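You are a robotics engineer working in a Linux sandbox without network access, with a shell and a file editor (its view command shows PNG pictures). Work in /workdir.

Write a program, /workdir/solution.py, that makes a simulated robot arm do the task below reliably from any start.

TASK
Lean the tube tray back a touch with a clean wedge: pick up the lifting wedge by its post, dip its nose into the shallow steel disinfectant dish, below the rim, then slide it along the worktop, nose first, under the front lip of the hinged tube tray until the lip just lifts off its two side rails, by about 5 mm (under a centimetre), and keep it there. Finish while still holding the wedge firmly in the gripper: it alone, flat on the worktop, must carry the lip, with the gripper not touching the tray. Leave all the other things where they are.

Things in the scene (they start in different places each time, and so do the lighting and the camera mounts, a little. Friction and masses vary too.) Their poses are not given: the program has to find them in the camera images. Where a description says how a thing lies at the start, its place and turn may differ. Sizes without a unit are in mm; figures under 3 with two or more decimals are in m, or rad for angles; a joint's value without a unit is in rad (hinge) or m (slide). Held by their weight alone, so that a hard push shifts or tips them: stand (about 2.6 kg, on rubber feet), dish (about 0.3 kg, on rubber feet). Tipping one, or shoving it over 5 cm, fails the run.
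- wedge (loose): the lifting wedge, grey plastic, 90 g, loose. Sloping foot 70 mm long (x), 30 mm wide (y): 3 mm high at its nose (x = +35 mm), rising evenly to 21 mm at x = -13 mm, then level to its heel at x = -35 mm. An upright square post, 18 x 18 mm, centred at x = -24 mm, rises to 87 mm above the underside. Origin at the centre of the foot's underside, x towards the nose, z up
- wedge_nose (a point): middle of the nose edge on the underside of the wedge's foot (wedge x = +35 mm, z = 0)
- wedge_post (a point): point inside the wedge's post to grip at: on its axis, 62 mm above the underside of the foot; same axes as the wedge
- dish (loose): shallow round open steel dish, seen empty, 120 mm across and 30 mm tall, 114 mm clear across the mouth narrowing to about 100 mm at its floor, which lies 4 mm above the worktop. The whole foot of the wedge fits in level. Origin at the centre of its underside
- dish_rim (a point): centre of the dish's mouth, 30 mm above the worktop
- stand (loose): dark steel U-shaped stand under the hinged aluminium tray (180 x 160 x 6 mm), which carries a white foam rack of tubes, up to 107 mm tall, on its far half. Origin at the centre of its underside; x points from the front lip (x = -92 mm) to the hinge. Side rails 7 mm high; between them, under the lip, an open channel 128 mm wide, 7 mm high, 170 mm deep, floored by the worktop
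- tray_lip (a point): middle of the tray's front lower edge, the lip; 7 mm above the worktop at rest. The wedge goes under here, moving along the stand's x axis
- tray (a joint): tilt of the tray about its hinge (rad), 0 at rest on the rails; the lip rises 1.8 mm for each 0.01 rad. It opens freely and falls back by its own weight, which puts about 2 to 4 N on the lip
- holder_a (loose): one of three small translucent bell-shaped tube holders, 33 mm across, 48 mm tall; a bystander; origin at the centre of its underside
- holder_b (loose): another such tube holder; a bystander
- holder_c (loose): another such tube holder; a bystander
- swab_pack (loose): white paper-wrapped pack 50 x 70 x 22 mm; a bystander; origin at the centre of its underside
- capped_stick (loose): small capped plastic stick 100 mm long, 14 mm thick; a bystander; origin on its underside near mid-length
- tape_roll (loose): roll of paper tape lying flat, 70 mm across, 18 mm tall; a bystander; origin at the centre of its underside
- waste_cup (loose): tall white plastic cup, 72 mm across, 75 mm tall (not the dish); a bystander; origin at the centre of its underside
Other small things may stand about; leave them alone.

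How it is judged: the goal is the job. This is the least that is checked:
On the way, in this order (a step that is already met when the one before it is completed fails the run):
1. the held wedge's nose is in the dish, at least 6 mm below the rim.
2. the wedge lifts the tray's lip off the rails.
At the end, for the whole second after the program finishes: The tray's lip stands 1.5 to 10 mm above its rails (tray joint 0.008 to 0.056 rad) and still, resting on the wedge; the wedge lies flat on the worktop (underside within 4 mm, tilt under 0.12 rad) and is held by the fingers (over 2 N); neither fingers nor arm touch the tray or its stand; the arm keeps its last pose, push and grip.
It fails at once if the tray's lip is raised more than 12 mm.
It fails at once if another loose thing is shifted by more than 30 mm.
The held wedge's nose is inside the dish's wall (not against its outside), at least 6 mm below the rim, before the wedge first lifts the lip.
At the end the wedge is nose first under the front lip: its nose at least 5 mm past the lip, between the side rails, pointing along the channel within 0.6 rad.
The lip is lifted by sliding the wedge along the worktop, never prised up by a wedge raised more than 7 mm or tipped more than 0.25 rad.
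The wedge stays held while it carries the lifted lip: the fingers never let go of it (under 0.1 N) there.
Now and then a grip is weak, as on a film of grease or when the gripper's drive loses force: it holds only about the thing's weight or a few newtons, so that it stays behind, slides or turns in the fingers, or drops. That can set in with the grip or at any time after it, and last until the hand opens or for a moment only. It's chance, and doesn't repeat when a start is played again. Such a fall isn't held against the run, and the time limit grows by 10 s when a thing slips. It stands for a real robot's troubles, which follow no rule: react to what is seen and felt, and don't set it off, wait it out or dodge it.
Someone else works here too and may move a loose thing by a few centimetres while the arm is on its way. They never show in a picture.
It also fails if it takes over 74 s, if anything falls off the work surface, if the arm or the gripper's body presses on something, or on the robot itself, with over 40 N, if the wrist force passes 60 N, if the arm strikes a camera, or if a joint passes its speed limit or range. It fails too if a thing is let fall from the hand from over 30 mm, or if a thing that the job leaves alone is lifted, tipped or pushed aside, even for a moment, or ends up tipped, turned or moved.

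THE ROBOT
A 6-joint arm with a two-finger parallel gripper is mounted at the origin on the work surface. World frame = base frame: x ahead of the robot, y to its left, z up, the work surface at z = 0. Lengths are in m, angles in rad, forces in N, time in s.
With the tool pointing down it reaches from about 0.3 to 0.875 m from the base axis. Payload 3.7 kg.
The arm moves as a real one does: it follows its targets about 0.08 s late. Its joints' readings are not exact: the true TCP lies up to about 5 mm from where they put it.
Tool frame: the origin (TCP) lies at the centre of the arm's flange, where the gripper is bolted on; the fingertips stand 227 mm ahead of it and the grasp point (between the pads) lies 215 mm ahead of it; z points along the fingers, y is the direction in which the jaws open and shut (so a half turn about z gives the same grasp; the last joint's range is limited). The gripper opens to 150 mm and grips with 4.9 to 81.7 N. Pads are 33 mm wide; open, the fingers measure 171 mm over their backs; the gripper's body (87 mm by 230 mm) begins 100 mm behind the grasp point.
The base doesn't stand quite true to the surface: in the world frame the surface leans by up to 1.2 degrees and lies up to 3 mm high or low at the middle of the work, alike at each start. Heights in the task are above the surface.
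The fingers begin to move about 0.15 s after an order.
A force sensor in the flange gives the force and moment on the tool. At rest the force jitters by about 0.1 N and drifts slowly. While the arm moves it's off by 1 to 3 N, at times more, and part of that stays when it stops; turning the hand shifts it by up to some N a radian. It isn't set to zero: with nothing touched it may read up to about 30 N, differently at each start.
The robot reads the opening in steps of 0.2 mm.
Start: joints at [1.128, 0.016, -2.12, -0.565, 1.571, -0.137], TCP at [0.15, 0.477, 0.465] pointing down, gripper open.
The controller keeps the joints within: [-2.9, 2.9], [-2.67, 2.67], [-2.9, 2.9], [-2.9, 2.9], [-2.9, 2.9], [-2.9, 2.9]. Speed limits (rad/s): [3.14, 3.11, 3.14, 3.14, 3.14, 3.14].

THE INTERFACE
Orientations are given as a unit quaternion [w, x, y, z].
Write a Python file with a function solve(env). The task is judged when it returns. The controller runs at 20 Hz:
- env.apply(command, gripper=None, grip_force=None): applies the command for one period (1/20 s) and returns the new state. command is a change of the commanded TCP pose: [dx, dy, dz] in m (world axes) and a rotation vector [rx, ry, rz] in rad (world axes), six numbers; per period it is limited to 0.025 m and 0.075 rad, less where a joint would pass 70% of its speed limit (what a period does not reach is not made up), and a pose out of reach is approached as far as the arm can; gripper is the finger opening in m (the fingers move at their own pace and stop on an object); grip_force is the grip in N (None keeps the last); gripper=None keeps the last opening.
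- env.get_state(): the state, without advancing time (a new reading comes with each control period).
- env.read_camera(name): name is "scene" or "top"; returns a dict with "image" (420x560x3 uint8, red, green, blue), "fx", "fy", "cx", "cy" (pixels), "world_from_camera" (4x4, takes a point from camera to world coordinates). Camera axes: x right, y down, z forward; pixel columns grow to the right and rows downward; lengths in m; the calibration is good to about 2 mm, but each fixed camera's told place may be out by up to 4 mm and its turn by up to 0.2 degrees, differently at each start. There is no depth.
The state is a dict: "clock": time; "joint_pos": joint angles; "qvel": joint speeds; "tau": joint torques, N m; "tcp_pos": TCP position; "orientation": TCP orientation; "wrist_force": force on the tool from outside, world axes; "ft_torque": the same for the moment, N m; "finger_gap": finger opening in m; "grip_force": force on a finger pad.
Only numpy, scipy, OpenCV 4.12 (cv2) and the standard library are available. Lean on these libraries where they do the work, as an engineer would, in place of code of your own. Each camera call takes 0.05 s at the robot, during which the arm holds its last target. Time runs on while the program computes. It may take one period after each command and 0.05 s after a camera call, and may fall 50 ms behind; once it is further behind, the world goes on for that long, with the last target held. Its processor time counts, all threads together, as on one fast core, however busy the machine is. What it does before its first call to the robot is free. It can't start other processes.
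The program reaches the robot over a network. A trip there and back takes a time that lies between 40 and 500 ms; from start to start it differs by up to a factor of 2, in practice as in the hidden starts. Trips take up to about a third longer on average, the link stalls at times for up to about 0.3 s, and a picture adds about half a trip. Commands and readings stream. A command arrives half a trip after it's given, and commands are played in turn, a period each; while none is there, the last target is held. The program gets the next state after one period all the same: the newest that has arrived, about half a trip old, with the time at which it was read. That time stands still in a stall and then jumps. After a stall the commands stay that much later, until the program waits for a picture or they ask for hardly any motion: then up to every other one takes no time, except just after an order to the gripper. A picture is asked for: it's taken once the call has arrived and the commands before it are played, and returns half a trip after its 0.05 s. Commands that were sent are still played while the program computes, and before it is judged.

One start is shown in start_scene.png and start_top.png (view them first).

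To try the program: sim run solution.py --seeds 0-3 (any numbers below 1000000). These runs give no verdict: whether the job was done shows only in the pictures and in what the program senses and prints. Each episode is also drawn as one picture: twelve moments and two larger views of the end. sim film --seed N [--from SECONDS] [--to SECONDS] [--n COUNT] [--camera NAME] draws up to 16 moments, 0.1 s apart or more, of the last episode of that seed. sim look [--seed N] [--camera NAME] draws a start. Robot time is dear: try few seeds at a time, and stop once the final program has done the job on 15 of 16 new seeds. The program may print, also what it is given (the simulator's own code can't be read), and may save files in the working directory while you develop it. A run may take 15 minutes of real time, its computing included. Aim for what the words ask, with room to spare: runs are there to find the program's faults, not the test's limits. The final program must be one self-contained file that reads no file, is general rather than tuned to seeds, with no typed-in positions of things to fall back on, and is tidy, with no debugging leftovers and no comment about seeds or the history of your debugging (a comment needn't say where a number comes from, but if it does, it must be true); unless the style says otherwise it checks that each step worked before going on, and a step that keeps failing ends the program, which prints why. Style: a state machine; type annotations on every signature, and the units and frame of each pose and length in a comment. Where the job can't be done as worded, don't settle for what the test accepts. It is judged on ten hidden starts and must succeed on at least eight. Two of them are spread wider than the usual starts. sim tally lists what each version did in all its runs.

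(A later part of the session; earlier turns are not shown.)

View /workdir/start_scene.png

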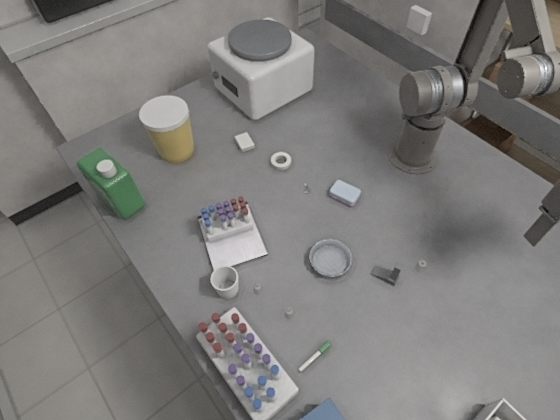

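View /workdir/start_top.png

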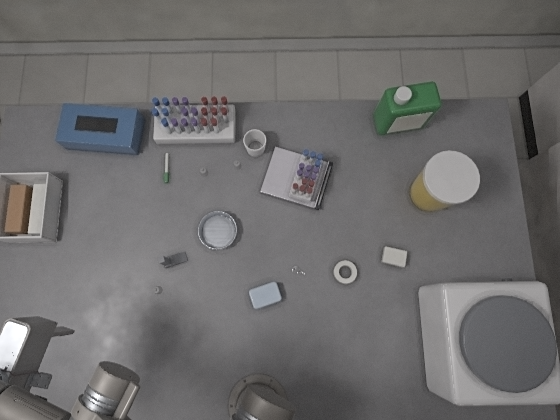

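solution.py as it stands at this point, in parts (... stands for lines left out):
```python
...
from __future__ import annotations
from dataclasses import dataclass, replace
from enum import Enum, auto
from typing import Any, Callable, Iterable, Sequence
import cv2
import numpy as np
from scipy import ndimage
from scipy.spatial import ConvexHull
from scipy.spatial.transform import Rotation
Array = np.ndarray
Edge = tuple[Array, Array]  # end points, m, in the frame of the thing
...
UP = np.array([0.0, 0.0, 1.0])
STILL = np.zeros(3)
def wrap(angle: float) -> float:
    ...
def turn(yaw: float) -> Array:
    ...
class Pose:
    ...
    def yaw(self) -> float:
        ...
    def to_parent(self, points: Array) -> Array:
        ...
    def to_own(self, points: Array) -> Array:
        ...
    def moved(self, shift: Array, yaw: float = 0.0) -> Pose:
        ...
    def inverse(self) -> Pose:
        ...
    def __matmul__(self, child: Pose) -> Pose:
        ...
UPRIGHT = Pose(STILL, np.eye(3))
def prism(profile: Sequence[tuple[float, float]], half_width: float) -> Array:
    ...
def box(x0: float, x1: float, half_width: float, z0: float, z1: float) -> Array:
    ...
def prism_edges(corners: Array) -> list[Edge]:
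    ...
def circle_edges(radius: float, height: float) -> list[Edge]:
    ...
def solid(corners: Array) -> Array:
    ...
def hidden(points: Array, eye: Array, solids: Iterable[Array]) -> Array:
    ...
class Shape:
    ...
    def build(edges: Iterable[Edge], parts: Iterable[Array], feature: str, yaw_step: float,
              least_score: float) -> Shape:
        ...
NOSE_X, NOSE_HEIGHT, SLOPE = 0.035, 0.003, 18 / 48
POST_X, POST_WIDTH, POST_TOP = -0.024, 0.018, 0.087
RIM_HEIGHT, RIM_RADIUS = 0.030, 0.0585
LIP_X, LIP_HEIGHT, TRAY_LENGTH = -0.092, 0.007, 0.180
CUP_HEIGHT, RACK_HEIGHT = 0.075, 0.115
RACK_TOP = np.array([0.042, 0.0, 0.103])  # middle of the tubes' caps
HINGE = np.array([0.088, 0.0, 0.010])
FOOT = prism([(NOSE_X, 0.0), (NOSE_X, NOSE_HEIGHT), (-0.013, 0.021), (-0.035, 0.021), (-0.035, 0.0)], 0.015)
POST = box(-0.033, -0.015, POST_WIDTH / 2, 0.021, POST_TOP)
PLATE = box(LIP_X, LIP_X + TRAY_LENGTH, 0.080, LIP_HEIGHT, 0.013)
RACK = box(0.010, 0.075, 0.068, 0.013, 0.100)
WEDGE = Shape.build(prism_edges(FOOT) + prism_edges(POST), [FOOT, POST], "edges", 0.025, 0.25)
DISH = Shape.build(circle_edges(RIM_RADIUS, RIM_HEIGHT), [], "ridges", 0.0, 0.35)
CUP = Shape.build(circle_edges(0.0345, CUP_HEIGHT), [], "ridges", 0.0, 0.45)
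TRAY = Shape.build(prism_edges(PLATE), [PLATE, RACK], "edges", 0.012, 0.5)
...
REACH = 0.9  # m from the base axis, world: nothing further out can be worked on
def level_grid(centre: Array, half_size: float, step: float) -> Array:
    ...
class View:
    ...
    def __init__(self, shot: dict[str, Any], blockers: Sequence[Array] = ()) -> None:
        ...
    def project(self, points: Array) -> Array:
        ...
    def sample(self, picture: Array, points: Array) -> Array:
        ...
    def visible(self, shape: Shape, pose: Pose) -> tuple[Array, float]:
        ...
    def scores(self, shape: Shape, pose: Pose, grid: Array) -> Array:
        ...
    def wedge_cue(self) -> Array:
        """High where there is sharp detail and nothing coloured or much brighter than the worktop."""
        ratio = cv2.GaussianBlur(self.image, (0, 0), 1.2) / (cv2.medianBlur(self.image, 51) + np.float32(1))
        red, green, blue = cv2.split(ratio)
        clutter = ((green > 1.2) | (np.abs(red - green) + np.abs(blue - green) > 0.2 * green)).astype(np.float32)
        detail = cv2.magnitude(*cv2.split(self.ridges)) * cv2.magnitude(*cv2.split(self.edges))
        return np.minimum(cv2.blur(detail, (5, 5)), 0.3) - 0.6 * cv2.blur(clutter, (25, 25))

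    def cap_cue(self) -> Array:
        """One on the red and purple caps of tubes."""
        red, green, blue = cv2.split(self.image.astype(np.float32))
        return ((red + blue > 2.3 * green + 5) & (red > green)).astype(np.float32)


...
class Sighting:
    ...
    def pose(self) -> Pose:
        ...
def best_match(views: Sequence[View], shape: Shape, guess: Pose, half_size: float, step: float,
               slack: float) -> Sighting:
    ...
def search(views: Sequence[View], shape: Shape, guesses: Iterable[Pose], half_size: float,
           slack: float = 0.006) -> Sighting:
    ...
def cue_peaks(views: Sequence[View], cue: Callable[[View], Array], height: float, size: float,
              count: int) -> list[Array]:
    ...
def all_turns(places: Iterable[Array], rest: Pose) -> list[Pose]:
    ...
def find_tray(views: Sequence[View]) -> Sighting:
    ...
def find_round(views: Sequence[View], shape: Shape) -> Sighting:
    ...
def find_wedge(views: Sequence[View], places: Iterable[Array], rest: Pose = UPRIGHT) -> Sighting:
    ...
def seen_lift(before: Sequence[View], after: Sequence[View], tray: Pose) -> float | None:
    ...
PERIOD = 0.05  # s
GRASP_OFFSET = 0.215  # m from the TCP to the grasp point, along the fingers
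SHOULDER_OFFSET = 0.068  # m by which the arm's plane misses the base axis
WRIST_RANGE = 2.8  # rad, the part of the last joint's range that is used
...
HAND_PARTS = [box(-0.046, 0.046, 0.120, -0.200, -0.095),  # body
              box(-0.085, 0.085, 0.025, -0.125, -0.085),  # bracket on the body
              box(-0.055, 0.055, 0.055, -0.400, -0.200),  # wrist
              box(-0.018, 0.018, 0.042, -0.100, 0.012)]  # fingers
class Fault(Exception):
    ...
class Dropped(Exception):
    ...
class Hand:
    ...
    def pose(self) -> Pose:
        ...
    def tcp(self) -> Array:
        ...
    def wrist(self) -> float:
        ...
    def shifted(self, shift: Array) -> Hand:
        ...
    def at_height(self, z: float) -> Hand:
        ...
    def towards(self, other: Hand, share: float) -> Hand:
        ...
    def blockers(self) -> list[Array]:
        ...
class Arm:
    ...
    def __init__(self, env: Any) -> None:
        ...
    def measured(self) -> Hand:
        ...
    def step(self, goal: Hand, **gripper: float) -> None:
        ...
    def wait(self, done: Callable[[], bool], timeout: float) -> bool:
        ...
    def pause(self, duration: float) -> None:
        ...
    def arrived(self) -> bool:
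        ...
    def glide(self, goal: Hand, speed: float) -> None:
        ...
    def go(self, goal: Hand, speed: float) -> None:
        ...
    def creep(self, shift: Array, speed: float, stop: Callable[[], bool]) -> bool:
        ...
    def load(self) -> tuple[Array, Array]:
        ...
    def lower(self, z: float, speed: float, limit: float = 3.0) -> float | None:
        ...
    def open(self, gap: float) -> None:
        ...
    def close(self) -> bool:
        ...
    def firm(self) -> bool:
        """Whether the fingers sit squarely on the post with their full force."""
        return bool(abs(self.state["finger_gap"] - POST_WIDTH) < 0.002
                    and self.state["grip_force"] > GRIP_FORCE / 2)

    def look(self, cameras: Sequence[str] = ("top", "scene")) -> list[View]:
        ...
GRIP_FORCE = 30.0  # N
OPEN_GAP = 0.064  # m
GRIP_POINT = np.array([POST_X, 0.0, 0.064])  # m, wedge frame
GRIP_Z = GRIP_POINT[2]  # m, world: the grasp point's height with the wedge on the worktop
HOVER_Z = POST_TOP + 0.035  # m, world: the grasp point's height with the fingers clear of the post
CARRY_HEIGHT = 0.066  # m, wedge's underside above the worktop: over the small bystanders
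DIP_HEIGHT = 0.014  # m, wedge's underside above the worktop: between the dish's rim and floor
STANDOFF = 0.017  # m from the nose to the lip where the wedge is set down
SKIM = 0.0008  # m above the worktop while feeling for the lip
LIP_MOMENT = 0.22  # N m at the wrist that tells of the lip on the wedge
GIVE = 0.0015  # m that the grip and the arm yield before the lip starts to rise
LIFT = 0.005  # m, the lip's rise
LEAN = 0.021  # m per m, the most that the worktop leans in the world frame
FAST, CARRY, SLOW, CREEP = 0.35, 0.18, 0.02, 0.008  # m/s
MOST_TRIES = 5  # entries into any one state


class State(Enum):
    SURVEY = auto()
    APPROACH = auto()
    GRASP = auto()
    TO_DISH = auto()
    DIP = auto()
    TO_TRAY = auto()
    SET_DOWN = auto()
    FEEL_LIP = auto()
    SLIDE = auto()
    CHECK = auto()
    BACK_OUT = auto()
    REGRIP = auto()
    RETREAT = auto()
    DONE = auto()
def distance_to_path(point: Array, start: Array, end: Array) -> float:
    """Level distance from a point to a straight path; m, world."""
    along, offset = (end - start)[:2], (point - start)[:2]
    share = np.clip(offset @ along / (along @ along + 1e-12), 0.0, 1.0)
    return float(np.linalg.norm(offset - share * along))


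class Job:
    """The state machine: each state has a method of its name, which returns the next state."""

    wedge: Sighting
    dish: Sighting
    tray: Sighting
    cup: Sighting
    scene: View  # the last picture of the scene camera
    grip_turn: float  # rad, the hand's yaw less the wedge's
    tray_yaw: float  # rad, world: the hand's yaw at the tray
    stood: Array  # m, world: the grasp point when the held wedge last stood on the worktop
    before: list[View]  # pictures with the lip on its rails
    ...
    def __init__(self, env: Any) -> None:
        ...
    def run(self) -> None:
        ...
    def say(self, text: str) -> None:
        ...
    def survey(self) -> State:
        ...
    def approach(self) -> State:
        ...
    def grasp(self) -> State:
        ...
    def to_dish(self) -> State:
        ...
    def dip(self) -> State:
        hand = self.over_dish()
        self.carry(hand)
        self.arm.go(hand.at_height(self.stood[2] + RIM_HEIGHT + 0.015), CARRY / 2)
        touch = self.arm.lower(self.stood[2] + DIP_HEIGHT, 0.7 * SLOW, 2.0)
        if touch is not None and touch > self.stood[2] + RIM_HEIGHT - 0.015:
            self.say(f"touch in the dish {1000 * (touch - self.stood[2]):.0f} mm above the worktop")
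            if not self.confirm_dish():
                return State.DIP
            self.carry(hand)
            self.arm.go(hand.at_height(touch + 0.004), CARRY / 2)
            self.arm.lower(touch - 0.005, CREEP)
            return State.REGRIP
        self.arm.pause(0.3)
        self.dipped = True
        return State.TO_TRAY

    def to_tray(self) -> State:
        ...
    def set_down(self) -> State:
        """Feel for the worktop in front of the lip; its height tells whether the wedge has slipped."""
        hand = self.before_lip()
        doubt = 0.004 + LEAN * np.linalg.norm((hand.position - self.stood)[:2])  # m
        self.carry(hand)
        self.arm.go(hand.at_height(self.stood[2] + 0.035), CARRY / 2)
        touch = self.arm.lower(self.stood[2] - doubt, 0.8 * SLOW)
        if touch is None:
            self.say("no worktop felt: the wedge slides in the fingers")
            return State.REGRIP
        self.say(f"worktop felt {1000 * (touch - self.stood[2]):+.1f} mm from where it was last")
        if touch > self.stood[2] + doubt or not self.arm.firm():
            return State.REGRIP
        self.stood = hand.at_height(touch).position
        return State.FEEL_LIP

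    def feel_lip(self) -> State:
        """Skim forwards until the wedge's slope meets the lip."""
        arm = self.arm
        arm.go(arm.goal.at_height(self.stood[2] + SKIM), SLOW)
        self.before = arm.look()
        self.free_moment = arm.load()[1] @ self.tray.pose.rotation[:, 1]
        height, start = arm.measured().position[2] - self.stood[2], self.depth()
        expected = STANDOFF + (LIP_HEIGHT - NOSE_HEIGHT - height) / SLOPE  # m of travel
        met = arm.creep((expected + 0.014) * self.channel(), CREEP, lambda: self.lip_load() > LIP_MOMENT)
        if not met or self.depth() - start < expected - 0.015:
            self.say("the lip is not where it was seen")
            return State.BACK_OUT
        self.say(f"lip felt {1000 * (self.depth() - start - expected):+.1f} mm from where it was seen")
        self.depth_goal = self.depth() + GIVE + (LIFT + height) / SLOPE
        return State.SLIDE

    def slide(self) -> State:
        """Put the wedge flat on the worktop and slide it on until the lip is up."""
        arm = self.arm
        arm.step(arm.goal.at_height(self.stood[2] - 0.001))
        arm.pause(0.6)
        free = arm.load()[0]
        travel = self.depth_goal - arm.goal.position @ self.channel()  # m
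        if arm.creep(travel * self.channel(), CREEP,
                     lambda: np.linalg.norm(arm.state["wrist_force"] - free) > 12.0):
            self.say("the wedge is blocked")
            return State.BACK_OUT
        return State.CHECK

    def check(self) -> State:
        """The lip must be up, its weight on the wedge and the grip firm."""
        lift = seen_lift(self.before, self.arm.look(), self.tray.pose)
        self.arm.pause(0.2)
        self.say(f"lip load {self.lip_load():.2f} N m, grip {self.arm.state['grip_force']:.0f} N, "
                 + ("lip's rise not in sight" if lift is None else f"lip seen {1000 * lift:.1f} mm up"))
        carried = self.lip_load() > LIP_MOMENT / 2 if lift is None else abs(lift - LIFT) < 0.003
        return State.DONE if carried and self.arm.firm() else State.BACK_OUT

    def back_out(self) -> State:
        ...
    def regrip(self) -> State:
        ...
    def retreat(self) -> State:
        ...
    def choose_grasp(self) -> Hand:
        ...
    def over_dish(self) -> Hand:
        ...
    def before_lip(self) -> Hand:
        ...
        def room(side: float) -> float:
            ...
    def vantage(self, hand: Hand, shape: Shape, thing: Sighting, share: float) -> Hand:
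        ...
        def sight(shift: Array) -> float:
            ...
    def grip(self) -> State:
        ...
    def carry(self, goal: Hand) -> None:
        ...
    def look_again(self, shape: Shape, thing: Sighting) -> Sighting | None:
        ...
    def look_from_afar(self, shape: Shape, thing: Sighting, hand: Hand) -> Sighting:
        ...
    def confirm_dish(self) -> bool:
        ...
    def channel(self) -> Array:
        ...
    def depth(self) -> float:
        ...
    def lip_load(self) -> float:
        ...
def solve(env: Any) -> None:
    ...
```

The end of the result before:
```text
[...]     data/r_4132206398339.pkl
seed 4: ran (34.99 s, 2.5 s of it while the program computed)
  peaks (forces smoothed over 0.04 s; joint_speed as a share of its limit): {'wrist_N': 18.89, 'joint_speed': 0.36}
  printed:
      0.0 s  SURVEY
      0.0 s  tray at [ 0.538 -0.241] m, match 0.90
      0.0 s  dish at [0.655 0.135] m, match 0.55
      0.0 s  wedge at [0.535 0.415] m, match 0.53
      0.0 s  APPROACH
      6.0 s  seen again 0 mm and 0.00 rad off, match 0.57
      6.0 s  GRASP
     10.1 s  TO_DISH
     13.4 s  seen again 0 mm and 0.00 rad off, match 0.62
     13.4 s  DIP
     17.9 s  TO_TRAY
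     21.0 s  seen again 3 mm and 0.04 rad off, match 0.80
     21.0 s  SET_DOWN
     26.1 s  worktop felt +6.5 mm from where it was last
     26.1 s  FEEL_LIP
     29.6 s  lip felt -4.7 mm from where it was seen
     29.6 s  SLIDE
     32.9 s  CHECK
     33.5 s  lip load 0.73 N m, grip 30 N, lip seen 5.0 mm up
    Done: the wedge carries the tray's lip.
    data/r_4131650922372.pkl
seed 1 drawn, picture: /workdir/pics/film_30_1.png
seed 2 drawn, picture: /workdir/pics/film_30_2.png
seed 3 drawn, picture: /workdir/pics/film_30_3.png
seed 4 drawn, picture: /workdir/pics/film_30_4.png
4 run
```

```bash
cd /workdir; cat > lg.py <<'E'
import pickle,sys,numpy as np
from solution import *
np.set_printoptions(precision=2,suppress=True,linewidth=200)
log,shots=pickle.load(open(sys.argv[1],'rb'));t0,t1,n=float(sys.argv[2]),float(sys.argv[3]),int(sys.argv[4])
t=find_tray([View(s[1]) for s in shots[:2]]).pose;B=t.rotation.T
L=[s for s in log if t0<=s['clock']<=t1];a=L[0]
for s in L[::n]:print(f"{s['clock']:.2f}",(t.to_own(s['tcp_pos'])-[LIP_X-.059,0,.279])*1000,B@(s['wrist_force']-a['wrist_force']),B@(s['ft_torque']-a['ft_torque']),f"{s['finger_gap']*1000:.1f} {s['grip_force']:.1f}")
E
python3 lg.py data/r_4132556080327.pkl 21.5 31 4;python3 lg.py data/r_4132556080327.pkl 8 21 15; python3 lg.py data/r_4132206398339.pkl 23.4 33 4
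cat > t7.py <<'E'
from solution import *
import pickle,glob,sys
T=[]
for f in sys.argv[1:]:
    log,shots=pickle.load(open(f,'rb'));V=[View(s[1]) for s in shots];t=find_tray(V[:2]).pose;r=[]
    swing = np.cross([0.0, 1.0, 0.0], RACK_TOP - HINGE) / TRAY_LENGTH
    for old,new in zip(V[-4:-2],V[-2:]):
        middle = old.project(t.to_parent(RACK_TOP));flow = (old.project(t.to_parent(RACK_TOP + 0.001 * swing)) - middle)
        caps = np.argwhere(old.cap_cue() * new.cap_cue())[:, ::-1].astype(np.float32);caps = caps[np.linalg.norm(caps - middle, axis=1) < 28]
        if len(caps):
            m,_,e=cv2.calcOpticalFlowPyrLK(old.image, new.image, caps, None,winSize=(7, 7), maxLevel=0)
            print(f,len(caps),np.percentile((m-caps)@flow/(flow@flow),[25,50,75]).round(1),np.percentile(e,[10,50,90]).round(1),flow.round(2))
        for v in(old,new):r.append(cv2.resize(cv2.getRectSubPix(v.image,(110,110),tuple(old.project(t.to_parent(np.array([-.03,0,.05]))).round()+.5))[...,::-1],None,fx=3.5,fy=3.5,interpolation=cv2.INTER_CUBIC))
    T.append(np.hstack(r))
cv2.imwrite('z.png',np.vstack(T))
E
python3 t7.py data/r_*
```

View /workdir/z.png

```text
21.51 [-17.18   0.1   26.08] [0. 0. 0.] [0. 0. 0.] 17.9 18.8
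21.71 [-17.17   0.09  22.84] [0.14 0.02 0.41] [-0.02 -0.01  0.  ] 17.9 18.8
21.92 [-17.18   0.08  19.5 ] [0.83 0.64 0.08] [-0.01 -0.01 -0.  ] 17.9 18.8
22.11 [-17.17   0.08  16.43] [0.39 0.31 0.01] [-0.01 -0.    0.  ] 17.9 18.8
22.32 [-17.17   0.08  13.1 ] [ 0.03 -0.09 -0.01] [ 0.   -0.03 -0.01] 17.9 18.8
22.52 [-17.17   0.08   9.9 ] [ 0.67 -0.05 -0.45] [-0.01 -0.02  0.  ] 17.9 18.8
22.71 [-17.17   0.08   6.83] [ 0.44 -0.23  0.3 ] [-0.   -0.01 -0.  ] 17.9 18.8
22.89 [-17.2    0.3    4.48] [ 0.33 -0.2   3.  ] [-0.01 -0.11 -0.  ] 17.9 18.8
23.11 [-17.12  -0.26   2.71] [ 0.85 -0.59 -0.33] [-0.03 -0.04  0.  ] 17.9 18.8
23.30 [-17.14  -0.2    5.94] [-0.07 -0.25 -0.09] [ 0. -0. -0.] 17.9 18.8
23.51 [-17.16  -0.04   6.03] [ 0.17 -0.57  0.02] [-0.    0.   -0.02] 17.9 18.8
24.29 [-17.18   0.09   7.42] [ 0.15 -0.38  0.54] [-0.01 -0.02 -0.02] 17.9 18.8
24.51 [-17.18   0.1    7.42] [ 0.35 -0.18  0.42] [-0.02 -0.01 -0.02] 17.9 18.8
24.71 [-16.37   0.29   7.42] [ 0.75 -0.44  0.32] [-0.   -0.02 -0.  ] 17.9 18.8
24.91 [-14.5    0.19   6.95] [0.15 0.02 0.36] [ 0.   -0.03  0.01] 17.9 18.8
25.06 [-13.18   0.12   7.07] [ 0.22  0.01 -0.39] [ 0.01 -0.01 -0.02] 17.9 18.8
25.31 [-11.48   0.1    7.22] [-0.24  0.18 -1.2 ] [-0.02  0.   -0.02] 17.9 18.8
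25.48 [-10.46   0.09   7.25] [ 0.02 -0.66 -0.43] [ 0.   -0.03 -0.  ] 17.9 18.8
25.70 [-8.67  0.09  7.26] [ 0.21 -0.45 -0.13] [ 0.01 -0.01 -0.01] 17.9 18.8
25.88 [-7.2   0.09  7.27] [-0.08  0.28 -0.26] [-0.01 -0.01 -0.01] 17.9 18.8
26.10 [-5.47  0.09  7.27] [ 0.08  0.47 -0.07] [-0.    0.    0.01] 17.9 18.8
26.29 [-3.94  0.09  7.27] [ 0.27 -0.08 -0.55] [-0.02 -0.    0.  ] 17.9 18.8
26.37 [-3.34  0.09  7.27] [ 0.37 -0.25 -0.84] [ 0.01  0.   -0.  ] 17.9 18.8
26.70 [-0.93  0.09  7.27] [ 0.97 -0.4  -0.81] [-0.01  0.02 -0.01] 17.9 18.8
26.91 [0.65 0.08 7.27] [ 0.82 -0.36  0.11] [ 0.   -0.   -0.01] 17.9 18.8
27.09 [1.94 0.09 7.35] [-1.42 -0.47  0.13] [-0.04  0.64 -0.01] 17.9 18.8
27.31 [3.9  0.01 7.01] [-0.34 -0.46 -0.71] [-0.01  0.17 -0.01] 17.9 18.8
27.51 [4.64 0.1  6.49] [ 0.38 -0.57  0.03] [ 0.   -0.   -0.01] 17.9 18.8
27.70 [4.64 0.11 5.99] [ 0.51 -0.12  0.15] [ 0.   -0.02 -0.01] 17.9 18.8
27.88 [4.63 0.12 5.67] [ 0.45 -0.04  0.25] [ 0.   -0.01 -0.  ] 17.9 18.8
28.11 [4.63 0.12 5.52] [ 0.24 -0.05  0.29] [-0.01 -0.01  0.  ] 17.9 18.8
28.30 [5.75 0.05 5.29] [ 0.29 -0.14  0.04] [-0.01 -0.   -0.02] 17.9 18.8
28.50 [7.53 0.08 5.04] [ 0.02  0.26 -0.01] [-0.01  0.    0.01] 17.9 18.8
28.69 [8.83 0.1  4.85] [ 0.27  0.8  -0.02] [-0.01 -0.01  0.01] 17.9 18.8
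28.90 [10.5   0.07  5.04] [-0.54  0.3  -0.33] [-0.02  0.16  0.01] 17.9 18.8
29.10 [12.06  0.04  5.27] [-0.34  0.58 -0.84] [-0.01  0.17 -0.01] 17.9 18.8
29.29 [13.5   0.08  5.49] [-1.85 -0.42 -0.26] [-0.06  0.65 -0.02] 17.9 18.8
29.50 [14.99  0.09  5.61] [-2.78 -0.12  0.44] [ 0.02  0.84 -0.01] 17.9 18.8
29.71 [16.88  0.11  5.57] [-2.83 -0.45  0.37] [-0.01  0.82  0.  ] 17.9 18.8
29.90 [18.49  0.11  5.55] [-2.72 -0.72  0.15] [ 0.01  0.83 -0.  ] 17.9 18.8
30.10 [20.11  0.11  5.55] [-2.93 -0.18  0.31] [-0.01  0.84 -0.  ] 17.9 18.8
8.03 [-331.61 -135.28   18.48] [0. 0. 0.] [0. 0. 0.] 64.1 0.0
8.75 [-331.56 -135.34    0.15] [ 0.45 -0.06 -0.53] [ 0.02 -0.02  0.  ] 64.1 0.0
9.53 [-331.56 -135.34    0.49] [ 0.77 -0.14 -1.29] [-0.01 -0.02 -0.01] 17.9 29.7
10.28 [-331.62 -135.28   26.99] [ 0.13  0.05 -2.2 ] [-0.02 -0.01  0.01] 17.9 29.7
11.03 [-321.62 -127.7    65.71] [-0.47 -0.94 -1.76] [-0.08  0.06  0.01] 17.9 29.7
11.78 [-221.15  -52.76   66.41] [ 0.61 -0.06 -1.06] [0.02 0.08 0.  ] 17.9 29.7
12.83 [-182.13  -22.55   66.72] [ 1.26 -1.23 -0.87] [ 0.04  0.11 -0.02] 17.9 18.8
13.57 [-182.38  -22.4    47.1 ] [ 1.45 -0.65 -2.41] [0.02 0.1  0.  ] 17.9 18.8
14.33 [-182.53  -22.13   45.03] [ 0.43 -0.34 -1.51] [0.02 0.11 0.02] 17.9 18.8
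15.07 [-182.47  -22.29   33.81] [ 0.79 -0.97 -1.21] [ 0.04  0.1  -0.01] 17.9 18.8
15.82 [-182.47  -22.29   23.31] [ 0.75 -0.99 -1.1 ] [ 0.04  0.11 -0.02] 17.9 18.8
16.58 [-182.46  -22.32   15.06] [ 1.01 -0.21 -1.37] [ 0.03  0.12 -0.01] 17.9 18.8
17.32 [-182.29  -22.7    20.67] [ 0.7  -0.73 -2.17] [0.03 0.1  0.01] 17.9 18.8
18.08 [-176.15  -21.55   65.92] [-0.21 -0.9  -1.09] [ 0.04  0.21 -0.  ] 17.9 18.8
18.82 [-51.16  -4.51  65.91] [ 0.71 -0.81 -2.12] [ 0.1   0.12 -0.01] 17.9 18.8
19.92 [-17.06   0.06  66.55] [ 0.92 -1.72 -1.36] [0.12 0.14 0.02] 17.9 18.8
20.66 [-17.17   0.04  35.63] [ 1.6  -1.15 -1.65] [0.12 0.14 0.01] 17.9 18.8
23.40 [-17.14   0.13  25.17] [0. 0. 0.] [0. 0. 0.] 17.9 29.5
23.59 [-17.14   0.12  22.09] [-0.48 -0.39 -0.21] [-0.01  0.01 -0.01] 17.9 29.5
23.79 [-17.14   0.12  18.88] [-0.8  -0.88  0.34] [-0.02  0.02  0.01] 17.9 29.5
24.00 [-17.14   0.12  15.55] [-0.63 -0.52  0.66] [-0.01 -0.02 -0.  ] 17.9 29.5
24.18 [-17.14   0.12  12.75] [-0.64 -0.66  0.33] [-0.02  0.02 -0.01] 17.9 29.5
24.37 [-17.14   0.12   9.68] [-0.95 -0.82  0.65] [-0.02  0.02 -0.02] 17.9 29.5
24.59 [-17.05   0.63   7.23] [-2.81  0.06 11.38] [-0.01  0.16  0.02] 17.9 29.8
24.80 [-17.07   0.41   7.23] [-0.22 -0.53  0.34] [-0.01 -0.04  0.02] 17.9 30.0
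25.00 [-17.16  -0.03   8.03] [-0.8  -0.5  -0.17] [-0.    0.03 -0.  ] 17.9 30.0
25.18 [-17.17  -0.06   7.9 ] [-1.01 -0.32  0.05] [-0.02  0.01  0.01] 17.9 30.0
26.00 [-17.15   0.07   9.48] [-0.7  -0.47 -0.34] [-0.02  0.01  0.  ] 17.9 30.0
26.22 [-17.14   0.13   9.53] [-0.75 -0.38 -0.46] [-0.    0.02  0.  ] 17.9 30.0
26.41 [-16.4    0.11   9.54] [-0.68 -0.22  0.16] [-0.    0.01 -0.01] 17.9 30.0
26.61 [-14.69   0.12   9.59] [-0.72 -0.29 -0.06] [-0.01  0.01  0.  ] 17.9 30.0
26.80 [-13.17   0.11   9.63] [-0.42 -0.22 -0.15] [-0.02  0.01  0.01] 17.9 30.0
27.01 [-11.52   0.11   9.65] [-0.76 -0.23  0.06] [-0.    0.01  0.  ] 17.9 30.0
27.22 [-9.85  0.11  9.42] [-0.2  -0.22 -0.25] [-0.01  0.   -0.  ] 17.9 30.0
27.38 [-8.52  0.11  9.38] [-0.51 -0.51 -0.01] [-0.01 -0.01  0.  ] 17.9 30.0
27.62 [-6.65  0.12  9.37] [-0.17 -0.41 -0.65] [-0.01  0.01  0.01] 17.9 30.0
27.81 [-5.12  0.11  9.37] [ 0.09 -0.86 -0.47] [0.   0.01 0.  ] 17.9 30.0
28.02 [-3.45  0.11  9.37] [ 0.26 -0.55  0.02] [-0.03  0.01 -0.  ] 17.9 30.0
28.21 [-1.93  0.11  9.35] [-0.15 -0.72 -0.19] [-0.01  0.06  0.  ] 17.9 30.0
28.41 [-0.41  0.03  9.18] [-1.4  -0.36 -1.33] [-0.02  0.35  0.  ] 17.9 30.0
28.62 [1.1  0.05 8.59] [-1.37 -0.57 -1.15] [-0.09  0.24 -0.01] 17.9 30.0
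28.81 [1.46 0.39 7.49] [-0.75 -0.85  1.16] [-0.1  -0.07 -0.01] 17.9 30.0
29.01 [1.46 0.41 7.55] [-0.88 -0.49  0.52] [-0.03 -0.02  0.01] 17.9 30.0
29.21 [1.43 0.28 7.51] [-1.11 -0.52  0.96] [ 0.05 -0.03  0.01] 17.9 30.0
29.41 [1.41 0.21 7.48] [-0.83 -0.02  1.68] [ 0.06 -0.06  0.03] 17.9 30.0
29.61 [1.82 0.16 7.48] [-1.92 -0.16  2.7 ] [-0.    0.09  0.02] 17.9 30.0
29.82 [3.47 0.01 7.51] [-3.89  0.12  5.41] [0.   0.5  0.02] 17.9 30.0
30.02 [ 4.94 -0.05  7.67] [-4.87  0.13  5.3 ] [-0.05  0.9   0.02] 17.9 30.0
30.20 [ 6.67 -0.03  7.7 ] [-3.97 -0.24  3.26] [0.   0.87 0.01] 17.9 30.0
30.40 [ 8.39 -0.    7.73] [-3.72 -0.08  2.28] [-0.02  0.83  0.02] 17.9 30.0
30.61 [10.08  0.    7.78] [-3.45 -0.38  0.8 ] [-0.04  0.81  0.02] 17.9 30.0
30.81 [11.69  0.07  7.76] [-4.3  -0.67  1.61] [-0.08  0.79  0.01] 17.9 30.0
31.01 [13.21  0.16  7.75] [-4.35 -0.53  2.73] [-0.05  0.83  0.03] 17.9 30.0
31.21 [14.81  0.18  7.74] [-4.39  0.07  3.27] [-0.02  0.84  0.02] 17.9 30.0
31.41 [16.41  0.18  7.73] [-4.63 -0.32  3.63] [-0.03  0.86  0.01] 17.9 30.0
32.19 [18.66  0.18  7.7 ] [-4.88  0.13  5.58] [0.08 0.89 0.05] 17.9 30.0
data/r_4131460828853.pkl 52 [5.7 6.7 8.8] [10.1 14.5 19.2] [0.19 0.  ]
data/r_4131460828853.pkl 38 [7.3 7.5 7.7] [ 5.8  8.2 10.1] [-0.09 -0.17]
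data/r_4131650922372.pkl 183 [3.9 4.5 5.2] [ 6.6  8.6 12.5] [0.17 0.08]
data/r_4132206398339.pkl 116 [-0.3  5.4  6.4] [10.3 14.3 20.2] [0.19 0.01]
data/r_4132206398339.pkl 87 [4.5 6.  7.2] [ 7.7 11.7 18.4] [-0.1  -0.16]
data/r_4132556080327.pkl 179 [0.9 2.3 3.8] [ 6.5  8.8 15.7] [0.19 0.01]
data/r_4132556080327.pkl 7 [1.5 1.7 1.7] [ 7.1  8.8 11.2] [-0.07 -0.17]
```

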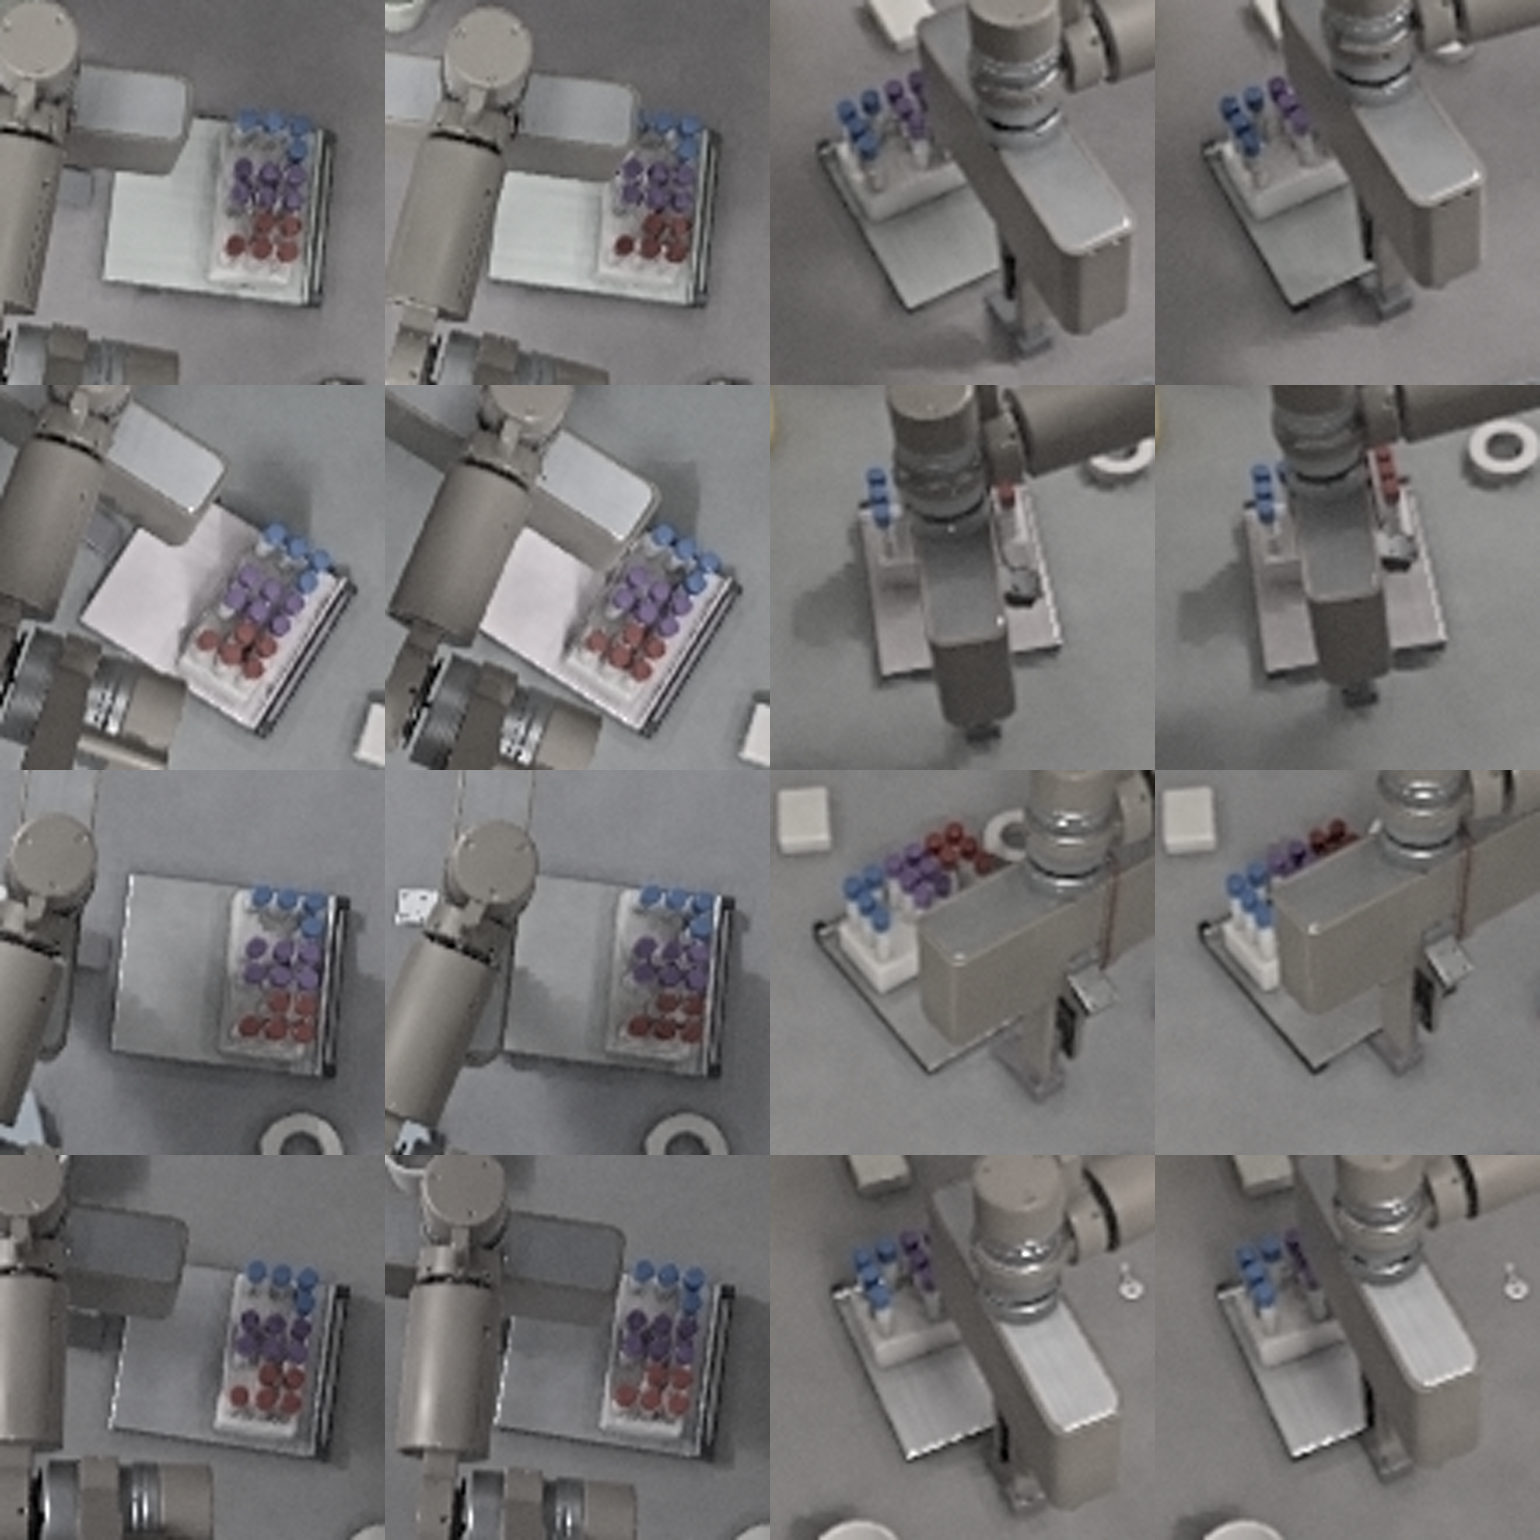

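```bash
cd /workdir; python3 lg.py data/r_4131460828853.pkl 28.9 34 2
cat > t8.py <<'E'
from solution import *
import pickle,glob,sys
def hue(v):
    l=np.log(cv2.GaussianBlur(v.image,(0,0),.7).astype(np.float32)+10);return l-l.mean(2,keepdims=True)
for f in sys.argv[1:]:
    log,shots=pickle.load(open(f,'rb'));V=[View(s[1]) for s in shots];t=find_tray(V[:2]).pose;r=[]
    swing = np.cross([0.0, 1.0, 0.0], RACK_TOP - HINGE) / TRAY_LENGTH
    for old,new in zip(V[-4:-2],V[-2:]):
        middle = old.project(t.to_parent(RACK_TOP));flow = (old.project(t.to_parent(RACK_TOP + 0.001 * swing)) - middle)
        a,b=hue(old),hue(new)
        caps = np.argwhere(np.minimum(np.linalg.norm(a,axis=2),np.linalg.norm(b,axis=2))>.2)[:, ::-1].astype(np.float32);caps = caps[np.linalg.norm(caps - middle, axis=1) < 30]
        u=lambda a:(a*200+128).clip(0,255).astype(np.uint8)
        if len(caps):
            m,_,e=cv2.calcOpticalFlowPyrLK(u(a),u(b), caps, None,winSize=(9, 9), maxLevel=0);l=(m-caps)@flow/(flow@flow);g=e.ravel()<=np.median(e)
            print(f,len(caps),np.percentile(l,[25,50,75]).round(1),np.percentile(l[g],[25,50,75]).round(1),np.percentile(e,[10,50,90]).round(1),flow.round(2))
E
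python3 t8.py data/r_*
```

```text
28.94 [-0.8   0.1   9.51] [0. 0. 0.] [0. 0. 0.] 17.9 29.9
29.02 [-0.13  0.1   9.51] [-0.41  0.06  0.26] [ 0.01 -0.    0.03] 17.9 29.9
29.11 [0.54 0.1  9.51] [-0.49  0.25 -0.12] [ 0.01 -0.02  0.02] 17.9 29.9
29.23 [1.54 0.1  9.51] [-0.1   0.07 -0.  ] [ 0.01 -0.02  0.01] 17.9 29.9
29.33 [2.34 0.1  9.51] [ 0.28 -0.47  0.21] [ 0.01 -0.02  0.  ] 17.9 29.9
29.43 [3.14 0.1  9.51] [-0.09 -0.25  0.24] [ 0.02 -0.01  0.01] 17.9 29.9
29.54 [4.   0.1  9.51] [-0.03 -0.03  0.71] [ 0.01 -0.03  0.01] 17.9 29.9
29.64 [4.8  0.1  9.51] [ 0.11 -0.14  0.58] [ 0.01 -0.03  0.01] 17.9 29.9
29.74 [5.6  0.1  9.51] [ 0.29 -0.44  0.41] [ 0.01 -0.02  0.01] 17.9 29.9
29.84 [6.4  0.1  9.51] [ 0.54 -0.33  0.36] [ 0.02 -0.02 -0.01] 17.9 29.9
29.94 [7.2  0.1  9.51] [ 0.19 -0.41  0.45] [ 0.01 -0.01  0.  ] 17.9 29.9
30.02 [7.86 0.09 9.49] [ 0.49 -0.49  0.19] [0.02 0.06 0.01] 17.9 29.9
30.13 [8.66 0.03 9.4 ] [-0.36 -0.61 -0.74] [ 0.    0.25 -0.  ] 17.9 29.9
30.24 [ 9.45 -0.02  9.32] [-1.67 -0.52 -1.85] [-0.    0.47  0.03] 17.9 29.9
30.33 [10.11 -0.05  9.26] [-1.83 -0.82 -2.59] [-0.01  0.68  0.02] 17.9 29.9
30.44 [10.98 -0.06  9.25] [-2.36  0.09 -2.42] [-0.02  0.67  0.02] 17.9 29.9
30.54 [11.56 -0.01  9.08] [-1.81 -0.39 -2.14] [-0.12  0.57  0.01] 17.9 29.9
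30.62 [11.62  0.04  8.46] [-2.44 -0.49  0.85] [-0.15  0.63  0.  ] 17.9 29.9
30.74 [11.63  0.06  8.45] [-2.89 -0.94  1.11] [-0.19  0.68 -0.  ] 17.9 29.9
30.84 [11.64  0.08  8.4 ] [-3.11 -0.37  2.  ] [-0.13  0.7   0.01] 17.9 29.9
30.94 [11.65  0.1   8.35] [-3.3  -0.45  3.23] [-0.11  0.7   0.01] 17.9 29.9
31.04 [11.65  0.12  8.31] [-3.63 -0.34  4.86] [-0.04  0.78  0.02] 17.9 29.9
31.14 [11.65  0.15  8.28] [-3.64 -0.36  5.28] [-0.06  0.76 -0.  ] 17.9 29.9
31.23 [11.66  0.19  8.25] [-3.72 -0.05  6.05] [-0.04  0.76  0.03] 17.9 29.9
31.33 [11.73  0.23  8.23] [-3.94 -0.33  6.25] [-0.08  0.78  0.02] 17.9 29.9
31.44 [12.42  0.27  8.24] [-3.62 -0.09  7.  ] [-0.    0.76  0.02] 17.9 29.9
31.52 [13.11  0.28  8.25] [-3.59 -0.06  6.5 ] [0.02 0.78 0.02] 17.9 29.9
31.63 [13.98  0.29  8.26] [-3.73 -0.29  7.18] [0.04 0.75 0.03] 17.9 29.9
31.73 [14.72  0.3   8.26] [-3.45 -0.72  7.14] [0.02 0.76 0.02] 17.9 29.9
31.83 [15.58  0.31  8.27] [-3.94 -0.59  7.28] [0.02 0.76 0.02] 17.9 29.9
31.94 [16.45  0.32  8.28] [-4.07 -0.57  6.89] [0.03 0.77 0.05] 17.9 29.9
32.04 [17.24  0.33  8.29] [-3.84 -0.09  7.47] [0.03 0.76 0.04] 17.9 29.9
32.14 [18.04  0.34  8.29] [-3.81 -0.23  7.09] [0.02 0.76 0.03] 17.9 29.9
32.23 [18.77  0.35  8.3 ] [-3.45 -0.37  7.72] [0.01 0.76 0.01] 17.9 29.9
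32.34 [19.64  0.35  8.31] [-3.89 -0.36  7.59] [0.05 0.75 0.02] 17.9 29.9
32.44 [20.44  0.36  8.32] [-3.89 -0.4   7.9 ] [0.04 0.76 0.04] 17.9 29.9
32.53 [21.17  0.36  8.33] [-3.76 -0.71  7.86] [0.01 0.75 0.02] 17.9 29.9
32.62 [21.91  0.37  8.34] [-3.64 -0.6   7.96] [0.03 0.75 0.01] 17.9 29.9
32.73 [22.77  0.37  8.35] [-3.27 -0.62  8.2 ] [0.05 0.73 0.03] 17.9 29.9
32.84 [23.64  0.37  8.36] [-3.73 -0.54  7.96] [0.03 0.74 0.03] 17.9 29.9
32.94 [24.44  0.38  8.37] [-4.   -0.11  8.38] [0.03 0.74 0.02] 17.9 29.9
33.01 [24.97  0.38  8.38] [-3.67 -0.63  8.25] [ 0.04  0.74 -0.01] 17.9 29.9
33.14 [26.04  0.38  8.39] [-3.38 -0.62  7.73] [0.03 0.72 0.01] 17.9 29.9
33.24 [26.79  0.38  8.41] [-3.34 -0.55  8.32] [0.04 0.71 0.02] 17.9 29.9
data/r_4131460828853.pkl 96 [6.2 6.6 7.4] [5.9 6.5 6.8] [1.3 1.8 2.1] [0.19 0.  ]
data/r_4131460828853.pkl 67 [5.5 6.1 6.4] [5.3 5.8 6.5] [1.  1.2 1.3] [-0.09 -0.17]
data/r_4131650922372.pkl 179 [4.9 5.4 6.1] [5.3 5.5 6.1] [0.8 1.3 2.4] [0.17 0.08]
data/r_4131650922372.pkl 35 [5.5 5.7 6.6] [5.5 5.8 6.4] [0.9 1.1 3.1] [-0.03 -0.18]
data/r_4132206398339.pkl 137 [4.5 4.8 5.5] [4.6 4.9 5.6] [0.9 1.3 2.5] [0.19 0.01]
data/r_4132206398339.pkl 149 [4.5 4.9 5.5] [4.7 5.1 5.6] [0.9 1.2 8.5] [-0.1  -0.16]
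data/r_4132556080327.pkl 165 [2.7 3.4 3.6] [3.  3.3 3.5] [1.  1.5 2. ] [0.19 0.01]
data/r_4132556080327.pkl 88 [1.9 2.1 2.4] [2.  2.1 2.4] [0.8 1.1 1.6] [-0.07 -0.17]
```

```bash
cd /workdir; python3 - <<'E'
import pickle,numpy as np
for f,t,w in(('data/r_4132556080327.pkl',3.8,[.547,.357,0]),('data/r_4132206398339.pkl',4.0,[.527,.332,0])):
    log,shots=pickle.load(open(f,'rb'))
    for s in [s for s in log if t-.3<s['clock']<t+.7][::3]:
        d=s['tcp_pos']-[0,0,.215]-w;print(round(s['clock'],2),d.round(3),np.linalg.norm(d).round(3))
E
```

```text
3.53 [-0.211  0.094  0.186] 0.297
3.68 [-0.163  0.088  0.17 ] 0.251
3.83 [-0.114  0.081  0.153] 0.207
3.97 [-0.071  0.075  0.138] 0.173
4.12 [-0.032  0.07   0.125] 0.147
4.28 [-0.023  0.069  0.122] 0.142
3.73 [-0.311  0.122  0.226] 0.403
3.88 [-0.269  0.108  0.209] 0.358
4.03 [-0.229  0.094  0.193] 0.314
4.17 [-0.192  0.081  0.179] 0.274
4.33 [-0.152  0.067  0.164] 0.233
4.47 [-0.112  0.054  0.148] 0.193
4.62 [-0.07   0.039  0.132] 0.154
```

```bash
cd /workdir; cat > ed.py <<'E'
def edit(f,*pairs):
    s=open(f).read()
    for a,b in pairs:
        if isinstance(a,tuple):
            i=s.index(a[0]);j=s.index(a[1],i) if a[1] else len(s);s=s[:i]+b+s[j:]
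        else:
            assert s.count(a)==1,(s.count(a),a);s=s.replace(a,b)
    open(f,'w').write(s)
E
python3 - <<'E'
from ed import edit
edit('p1.py',(('        caps = np.argwhere(old.cap_cue()',None),'''        hues = [view.hue() for view in (old, new)]
        caps = np.argwhere(np.linalg.norm(hues, axis=-1).min(axis=0) > 0.2)[:, ::-1].astype(np.float32)
        caps = caps[np.linalg.norm(caps - middle, axis=1) < 30]
        if len(caps):
            pictures = [np.clip(128 + 200 * hue, 0, 255).astype(np.uint8) for hue in hues]
            moved, found, error = cv2.calcOpticalFlowPyrLK(*pictures, caps, None, winSize=(9, 9), maxLevel=0)
            good = (found.ravel() > 0) & (error.ravel() < 2.5)
            rises.extend((moved - caps)[good] @ flow / (flow @ flow))
    return float(np.median(rises)) if len(rises) >= 30 else None
'''),
('''    def cap_cue(''','''    def hue(self) -> Array:
        """Log colour ratios, which shadows leave alone."""
        level = np.log(cv2.GaussianBlur(self.image, (0, 0), 0.7).astype(np.float32) + 10)
        return level - level.mean(axis=2, keepdims=True)

    def cap_cue('''))
edit('p2.py',
("SKIM = 0.0008","SKIM = 0.0014"),
("GIVE = 0.0015  # m that the grip and the arm yield before the lip starts to rise\n","PRESS, PRESS_FORCE = 0.003, 5.5  # m, N: a sound grip pressed this far onto the worktop bears this force\n"),
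("GRIP_FORCE / 2)","0.85 * GRIP_FORCE)"),
("0.7 * SLOW, 2.0)","0.5 * SLOW, 2.0)"),
("    before: list[View]","    sag: float  # m, the grasp point's reported height less its commanded height, near the lip\n    trimmed: bool  # whether the lift has been corrected by sight\n    before: list[View]"),
(("        touch = self.arm.lower(self.stood[2] - doubt","    def feel_lip"),'''        free = arm.load()[0][2]
        touch = arm.lower(self.stood[2] - doubt - 0.004, 0.6 * SLOW)
        if touch is None:
            self.say("no worktop felt: the wedge slides in the fingers")
            return State.REGRIP
        arm.glide(arm.goal.at_height(touch - PRESS), SLOW)
        arm.pause(0.5)
        borne, floor = arm.load()[0][2] - free, arm.measured().position[2]
        self.say(f"worktop felt {1000 * (floor - self.stood[2]):+.1f} mm from its last height, {borne:.0f} N borne")
        arm.glide(arm.goal.at_height(floor + SKIM), SLOW)
        arm.pause(0.5)
        if floor > self.stood[2] + doubt or borne < PRESS_FORCE or not arm.firm():
            self.say("the wedge has slid in the fingers")
            return State.REGRIP
        self.stood = hand.at_height(floor).position
        self.sag = arm.measured().position[2] - arm.goal.position[2]
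        return State.FEEL_LIP

'''),
('''        hand = self.before_lip()
        doubt''','''        arm, hand = self.arm, self.before_lip()
        doubt'''),
("self.arm.go(hand.at_height(self.stood[2] + 0.035)","arm.go(hand.at_height(self.stood[2] + 0.035)"),
("        arm.go(arm.goal.at_height(self.stood[2] + SKIM), SLOW)\n","        arm.step(arm.goal.at_height(self.stood[2] + SKIM - self.sag))\n"),
('''        height, start = arm.measured().position[2] - self.stood[2], self.depth()
        expected = STANDOFF + (LIP_HEIGHT - NOSE_HEIGHT - height)''','''        start = self.depth()
        expected = STANDOFF + (LIP_HEIGHT - NOSE_HEIGHT - SKIM)'''),
('''        self.depth_goal = self.depth() + GIVE + (LIFT + height) / SLOPE
''','''        height = arm.measured().position[2] - self.stood[2]  # m, of the wedge above the worktop
        self.depth_goal, self.trimmed = self.depth() + (LIFT + height) / SLOPE, False
'''),
("self.stood[2] - 0.001))","self.stood[2] - self.sag))"),
('''        carried = self.lip_load()''','''        if lift is not None and 0.0015 < abs(lift - LIFT) < 0.004 and self.arm.firm() and not self.trimmed:
            self.depth_goal, self.trimmed = self.depth_goal + (LIFT - lift) / SLOPE, True
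            return State.SLIDE
        carried = self.lip_load()'''),
("abs(lift - LIFT) < 0.003\n","abs(lift - LIFT) < 0.0025\n"),
)
E
cat > mk.sh <<'E'
cat p1.py p2.py > solution.py; cat solution.py dev.py > exp.py
E
cat > flt.sh <<'E'
grep -vE '^ +[0-9.]+ s  (SURVEY|APPROACH|GRASP|TO_DISH|DIP|TO_TRAY|SET_DOWN|FEEL_LIP|SLIDE|CHECK)$|printed:|drawn|tray at|dish at' | sed 's/peaks (.*limit)://'
E
sh mk.sh; sim run exp.py --seeds 2,5,6,7,8,9,10,11 | tee last.txt | sh flt.sh
```

```text
seed 2: ran (37.77 s, 2.64 s of it while the program computed)
   {'wrist_N': 12.38, 'joint_speed': 0.33}; upsets: ['wedge was moved 19 mm at 4.5 s']
      0.0 s  wedge at [0.547 0.357] m, match 0.46
      5.0 s  seen again 19 mm and 0.02 rad off, match 0.53
      6.0 s  seen again 0 mm and -0.05 rad off, match 0.54
     13.1 s  seen again 1 mm and 0.00 rad off, match 0.58
     20.9 s  seen again 1 mm and -0.01 rad off, match 0.81
     27.1 s  worktop felt +4.6 mm from its last height, 6 N borne
     32.8 s  lip felt +4.3 mm from where it was seen
     36.3 s  lip load 0.86 N m, grip 30 N, lip seen 5.9 mm up
    Done: the wedge carries the tray's lip.
    data/r_4293448594081.pkl
seed 5: ran (37.02 s, 2.61 s of it while the program computed)
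   {'wrist_N': 8.95, 'joint_speed': 0.36}
      0.0 s  wedge at [0.353 0.26 ] m, match 0.52
      4.8 s  seen again 1 mm and 0.00 rad off, match 0.63
     11.6 s  seen again 1 mm and 0.00 rad off, match 0.83
     20.4 s  seen again 1 mm and 0.00 rad off, match 0.89
     27.4 s  worktop felt -0.1 mm from its last height, 8 N borne
     32.0 s  lip felt -2.7 mm from where it was seen
     35.6 s  lip load 0.67 N m, grip 30 N, lip seen 5.8 mm up
    Done: the wedge carries the tray's lip.
    data/r_4292395519357.pkl
seed 6: ran (39.34 s, 2.41 s of it while the program computed)
   {'wrist_N': 14.55, 'joint_speed': 0.24}
      0.0 s  wedge at [0.584 0.049] m, match 0.53
      5.3 s  seen again 1 mm and 0.00 rad off, match 0.74
     13.0 s  seen again 1 mm and 0.00 rad off, match 0.69
     23.1 s  seen again 0 mm and 0.00 rad off, match 0.82
     29.5 s  worktop felt +2.9 mm from its last height, 10 N borne
     34.0 s  lip felt -3.8 mm from where it was seen
     37.9 s  lip load 0.74 N m, grip 30 N, lip seen 6.1 mm up
    Done: the wedge carries the tray's lip.
    data/r_4293268784011.pkl
seed 7: ran (37.79 s, 2.45 s of it while the program computed)
   {'wrist_N': 15.64, 'joint_speed': 0.25}
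      0.0 s  wedge at [0.449 0.325] m, match 0.51
      5.2 s  seen again 1 mm and -0.08 rad off, match 0.47
     11.7 s  seen again 0 mm and 0.00 rad off, match 0.56
     20.0 s  seen again 1 mm and -0.01 rad off, match 0.88
     27.8 s  worktop felt +2.1 mm from its last height, 9 N borne
     32.6 s  lip felt -2.0 mm from where it was seen
     36.3 s  lip load 0.97 N m, grip 30 N, lip seen 5.0 mm up
    Done: the wedge carries the tray's lip.
    data/r_4293448241613.pkl
seed 8: stopped at 74.00 s: out of time (74.0 s, 2.44 s of it while the program computed)
   {'wrist_N': 37.94, 'joint_speed': 0.22}; upsets: ['wedge was moved 16 mm at 4.8 s']
      0.0 s  wedge at [0.572 0.153] m, match 0.35
      5.2 s  seen again 15 mm and -0.03 rad off, match 0.49
      6.2 s  seen again 1 mm and 0.03 rad off, match 0.50
     13.1 s  seen again 1 mm and 0.00 rad off, match 0.67
     22.1 s  seen again 0 mm and -0.02 rad off, match 0.83
     28.7 s  worktop felt +4.8 mm from its last height, 20 N borne
     33.6 s  lip felt -3.3 mm from where it was seen
     37.2 s  lip load 0.73 N m, grip 30 N, lip seen 6.7 mm up
     41.6 s  the wedge is blocked
     41.6 s  BACK_OUT
     43.9 s  REGRIP
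     47.2 s  seen again 0 mm and 0.00 rad off, match 0.83
     54.2 s  worktop felt -0.3 mm from its last height, 23 N borne
     59.2 s  lip felt -3.6 mm from where it was seen
     62.9 s  lip load 0.81 N m, grip 30 N, lip seen 6.7 mm up
     67.1 s  the wedge is blocked
     67.1 s  BACK_OUT
     69.4 s  REGRIP
     72.6 s  seen again 0 mm and 0.00 rad off, match 0.84
    data/r_4348064636252.pkl
seed 9: ran (40.49 s, 2.58 s of it while the program computed)
   {'wrist_N': 15.26, 'joint_speed': 0.25}; upsets: ['wedge was moved 22 mm at 5.3 s']
      0.0 s  wedge at [0.584 0.135] m, match 0.43
      6.1 s  seen again 22 mm and -0.02 rad off, match 0.39
      7.0 s  seen again 0 mm and 0.00 rad off, match 0.40
     14.4 s  seen again 0 mm and 0.00 rad off, match 0.66
     23.7 s  seen again 1 mm and 0.02 rad off, match 0.79
     30.1 s  worktop felt +2.2 mm from its last height, 12 N borne
     35.4 s  lip felt +2.1 mm from where it was seen
     39.0 s  lip load 0.75 N m, grip 30 N, lip seen 5.7 mm up
    Done: the wedge carries the tray's lip.
    data/r_4323870357523.pkl
seed 10: ran (39.65 s, 2.62 s of it while the program computed)
   {'wrist_N': 11.52, 'joint_speed': 0.35}
      0.0 s  wedge at [0.423 0.315] m, match 0.46
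      5.5 s  seen again 2 mm and 0.05 rad off, match 0.67
     12.4 s  seen again 0 mm and 0.00 rad off, match 0.61
     21.8 s  seen again 2 mm and 0.00 rad off, match 0.90
     29.6 s  worktop felt +2.5 mm from its last height, 7 N borne
     34.5 s  lip felt -1.1 mm from where it was seen
     38.2 s  lip load 0.60 N m, grip 30 N, lip seen 6.2 mm up
    Done: the wedge carries the tray's lip.
    data/r_4325134002647.pkl
seed 11: ran (38.19 s, 2.65 s of it while the program computed)
   {'wrist_N': 14.64, 'joint_speed': 0.23}
      0.0 s  wedge at [0.596 0.176] m, match 0.59
      5.6 s  seen again 1 mm and -0.02 rad off, match 0.69
     12.1 s  seen again 1 mm and 0.00 rad off, match 0.76
     22.4 s  seen again 3 mm and -0.01 rad off, match 0.85
     28.6 s  worktop felt +7.6 mm from its last height, 11 N borne
     32.9 s  lip felt -6.7 mm from where it was seen
     36.7 s  lip load 0.71 N m, grip 30 N, lip seen 5.7 mm up
    Done: the wedge carries the tray's lip.
    data/r_4323336980719.pkl
8 run
```

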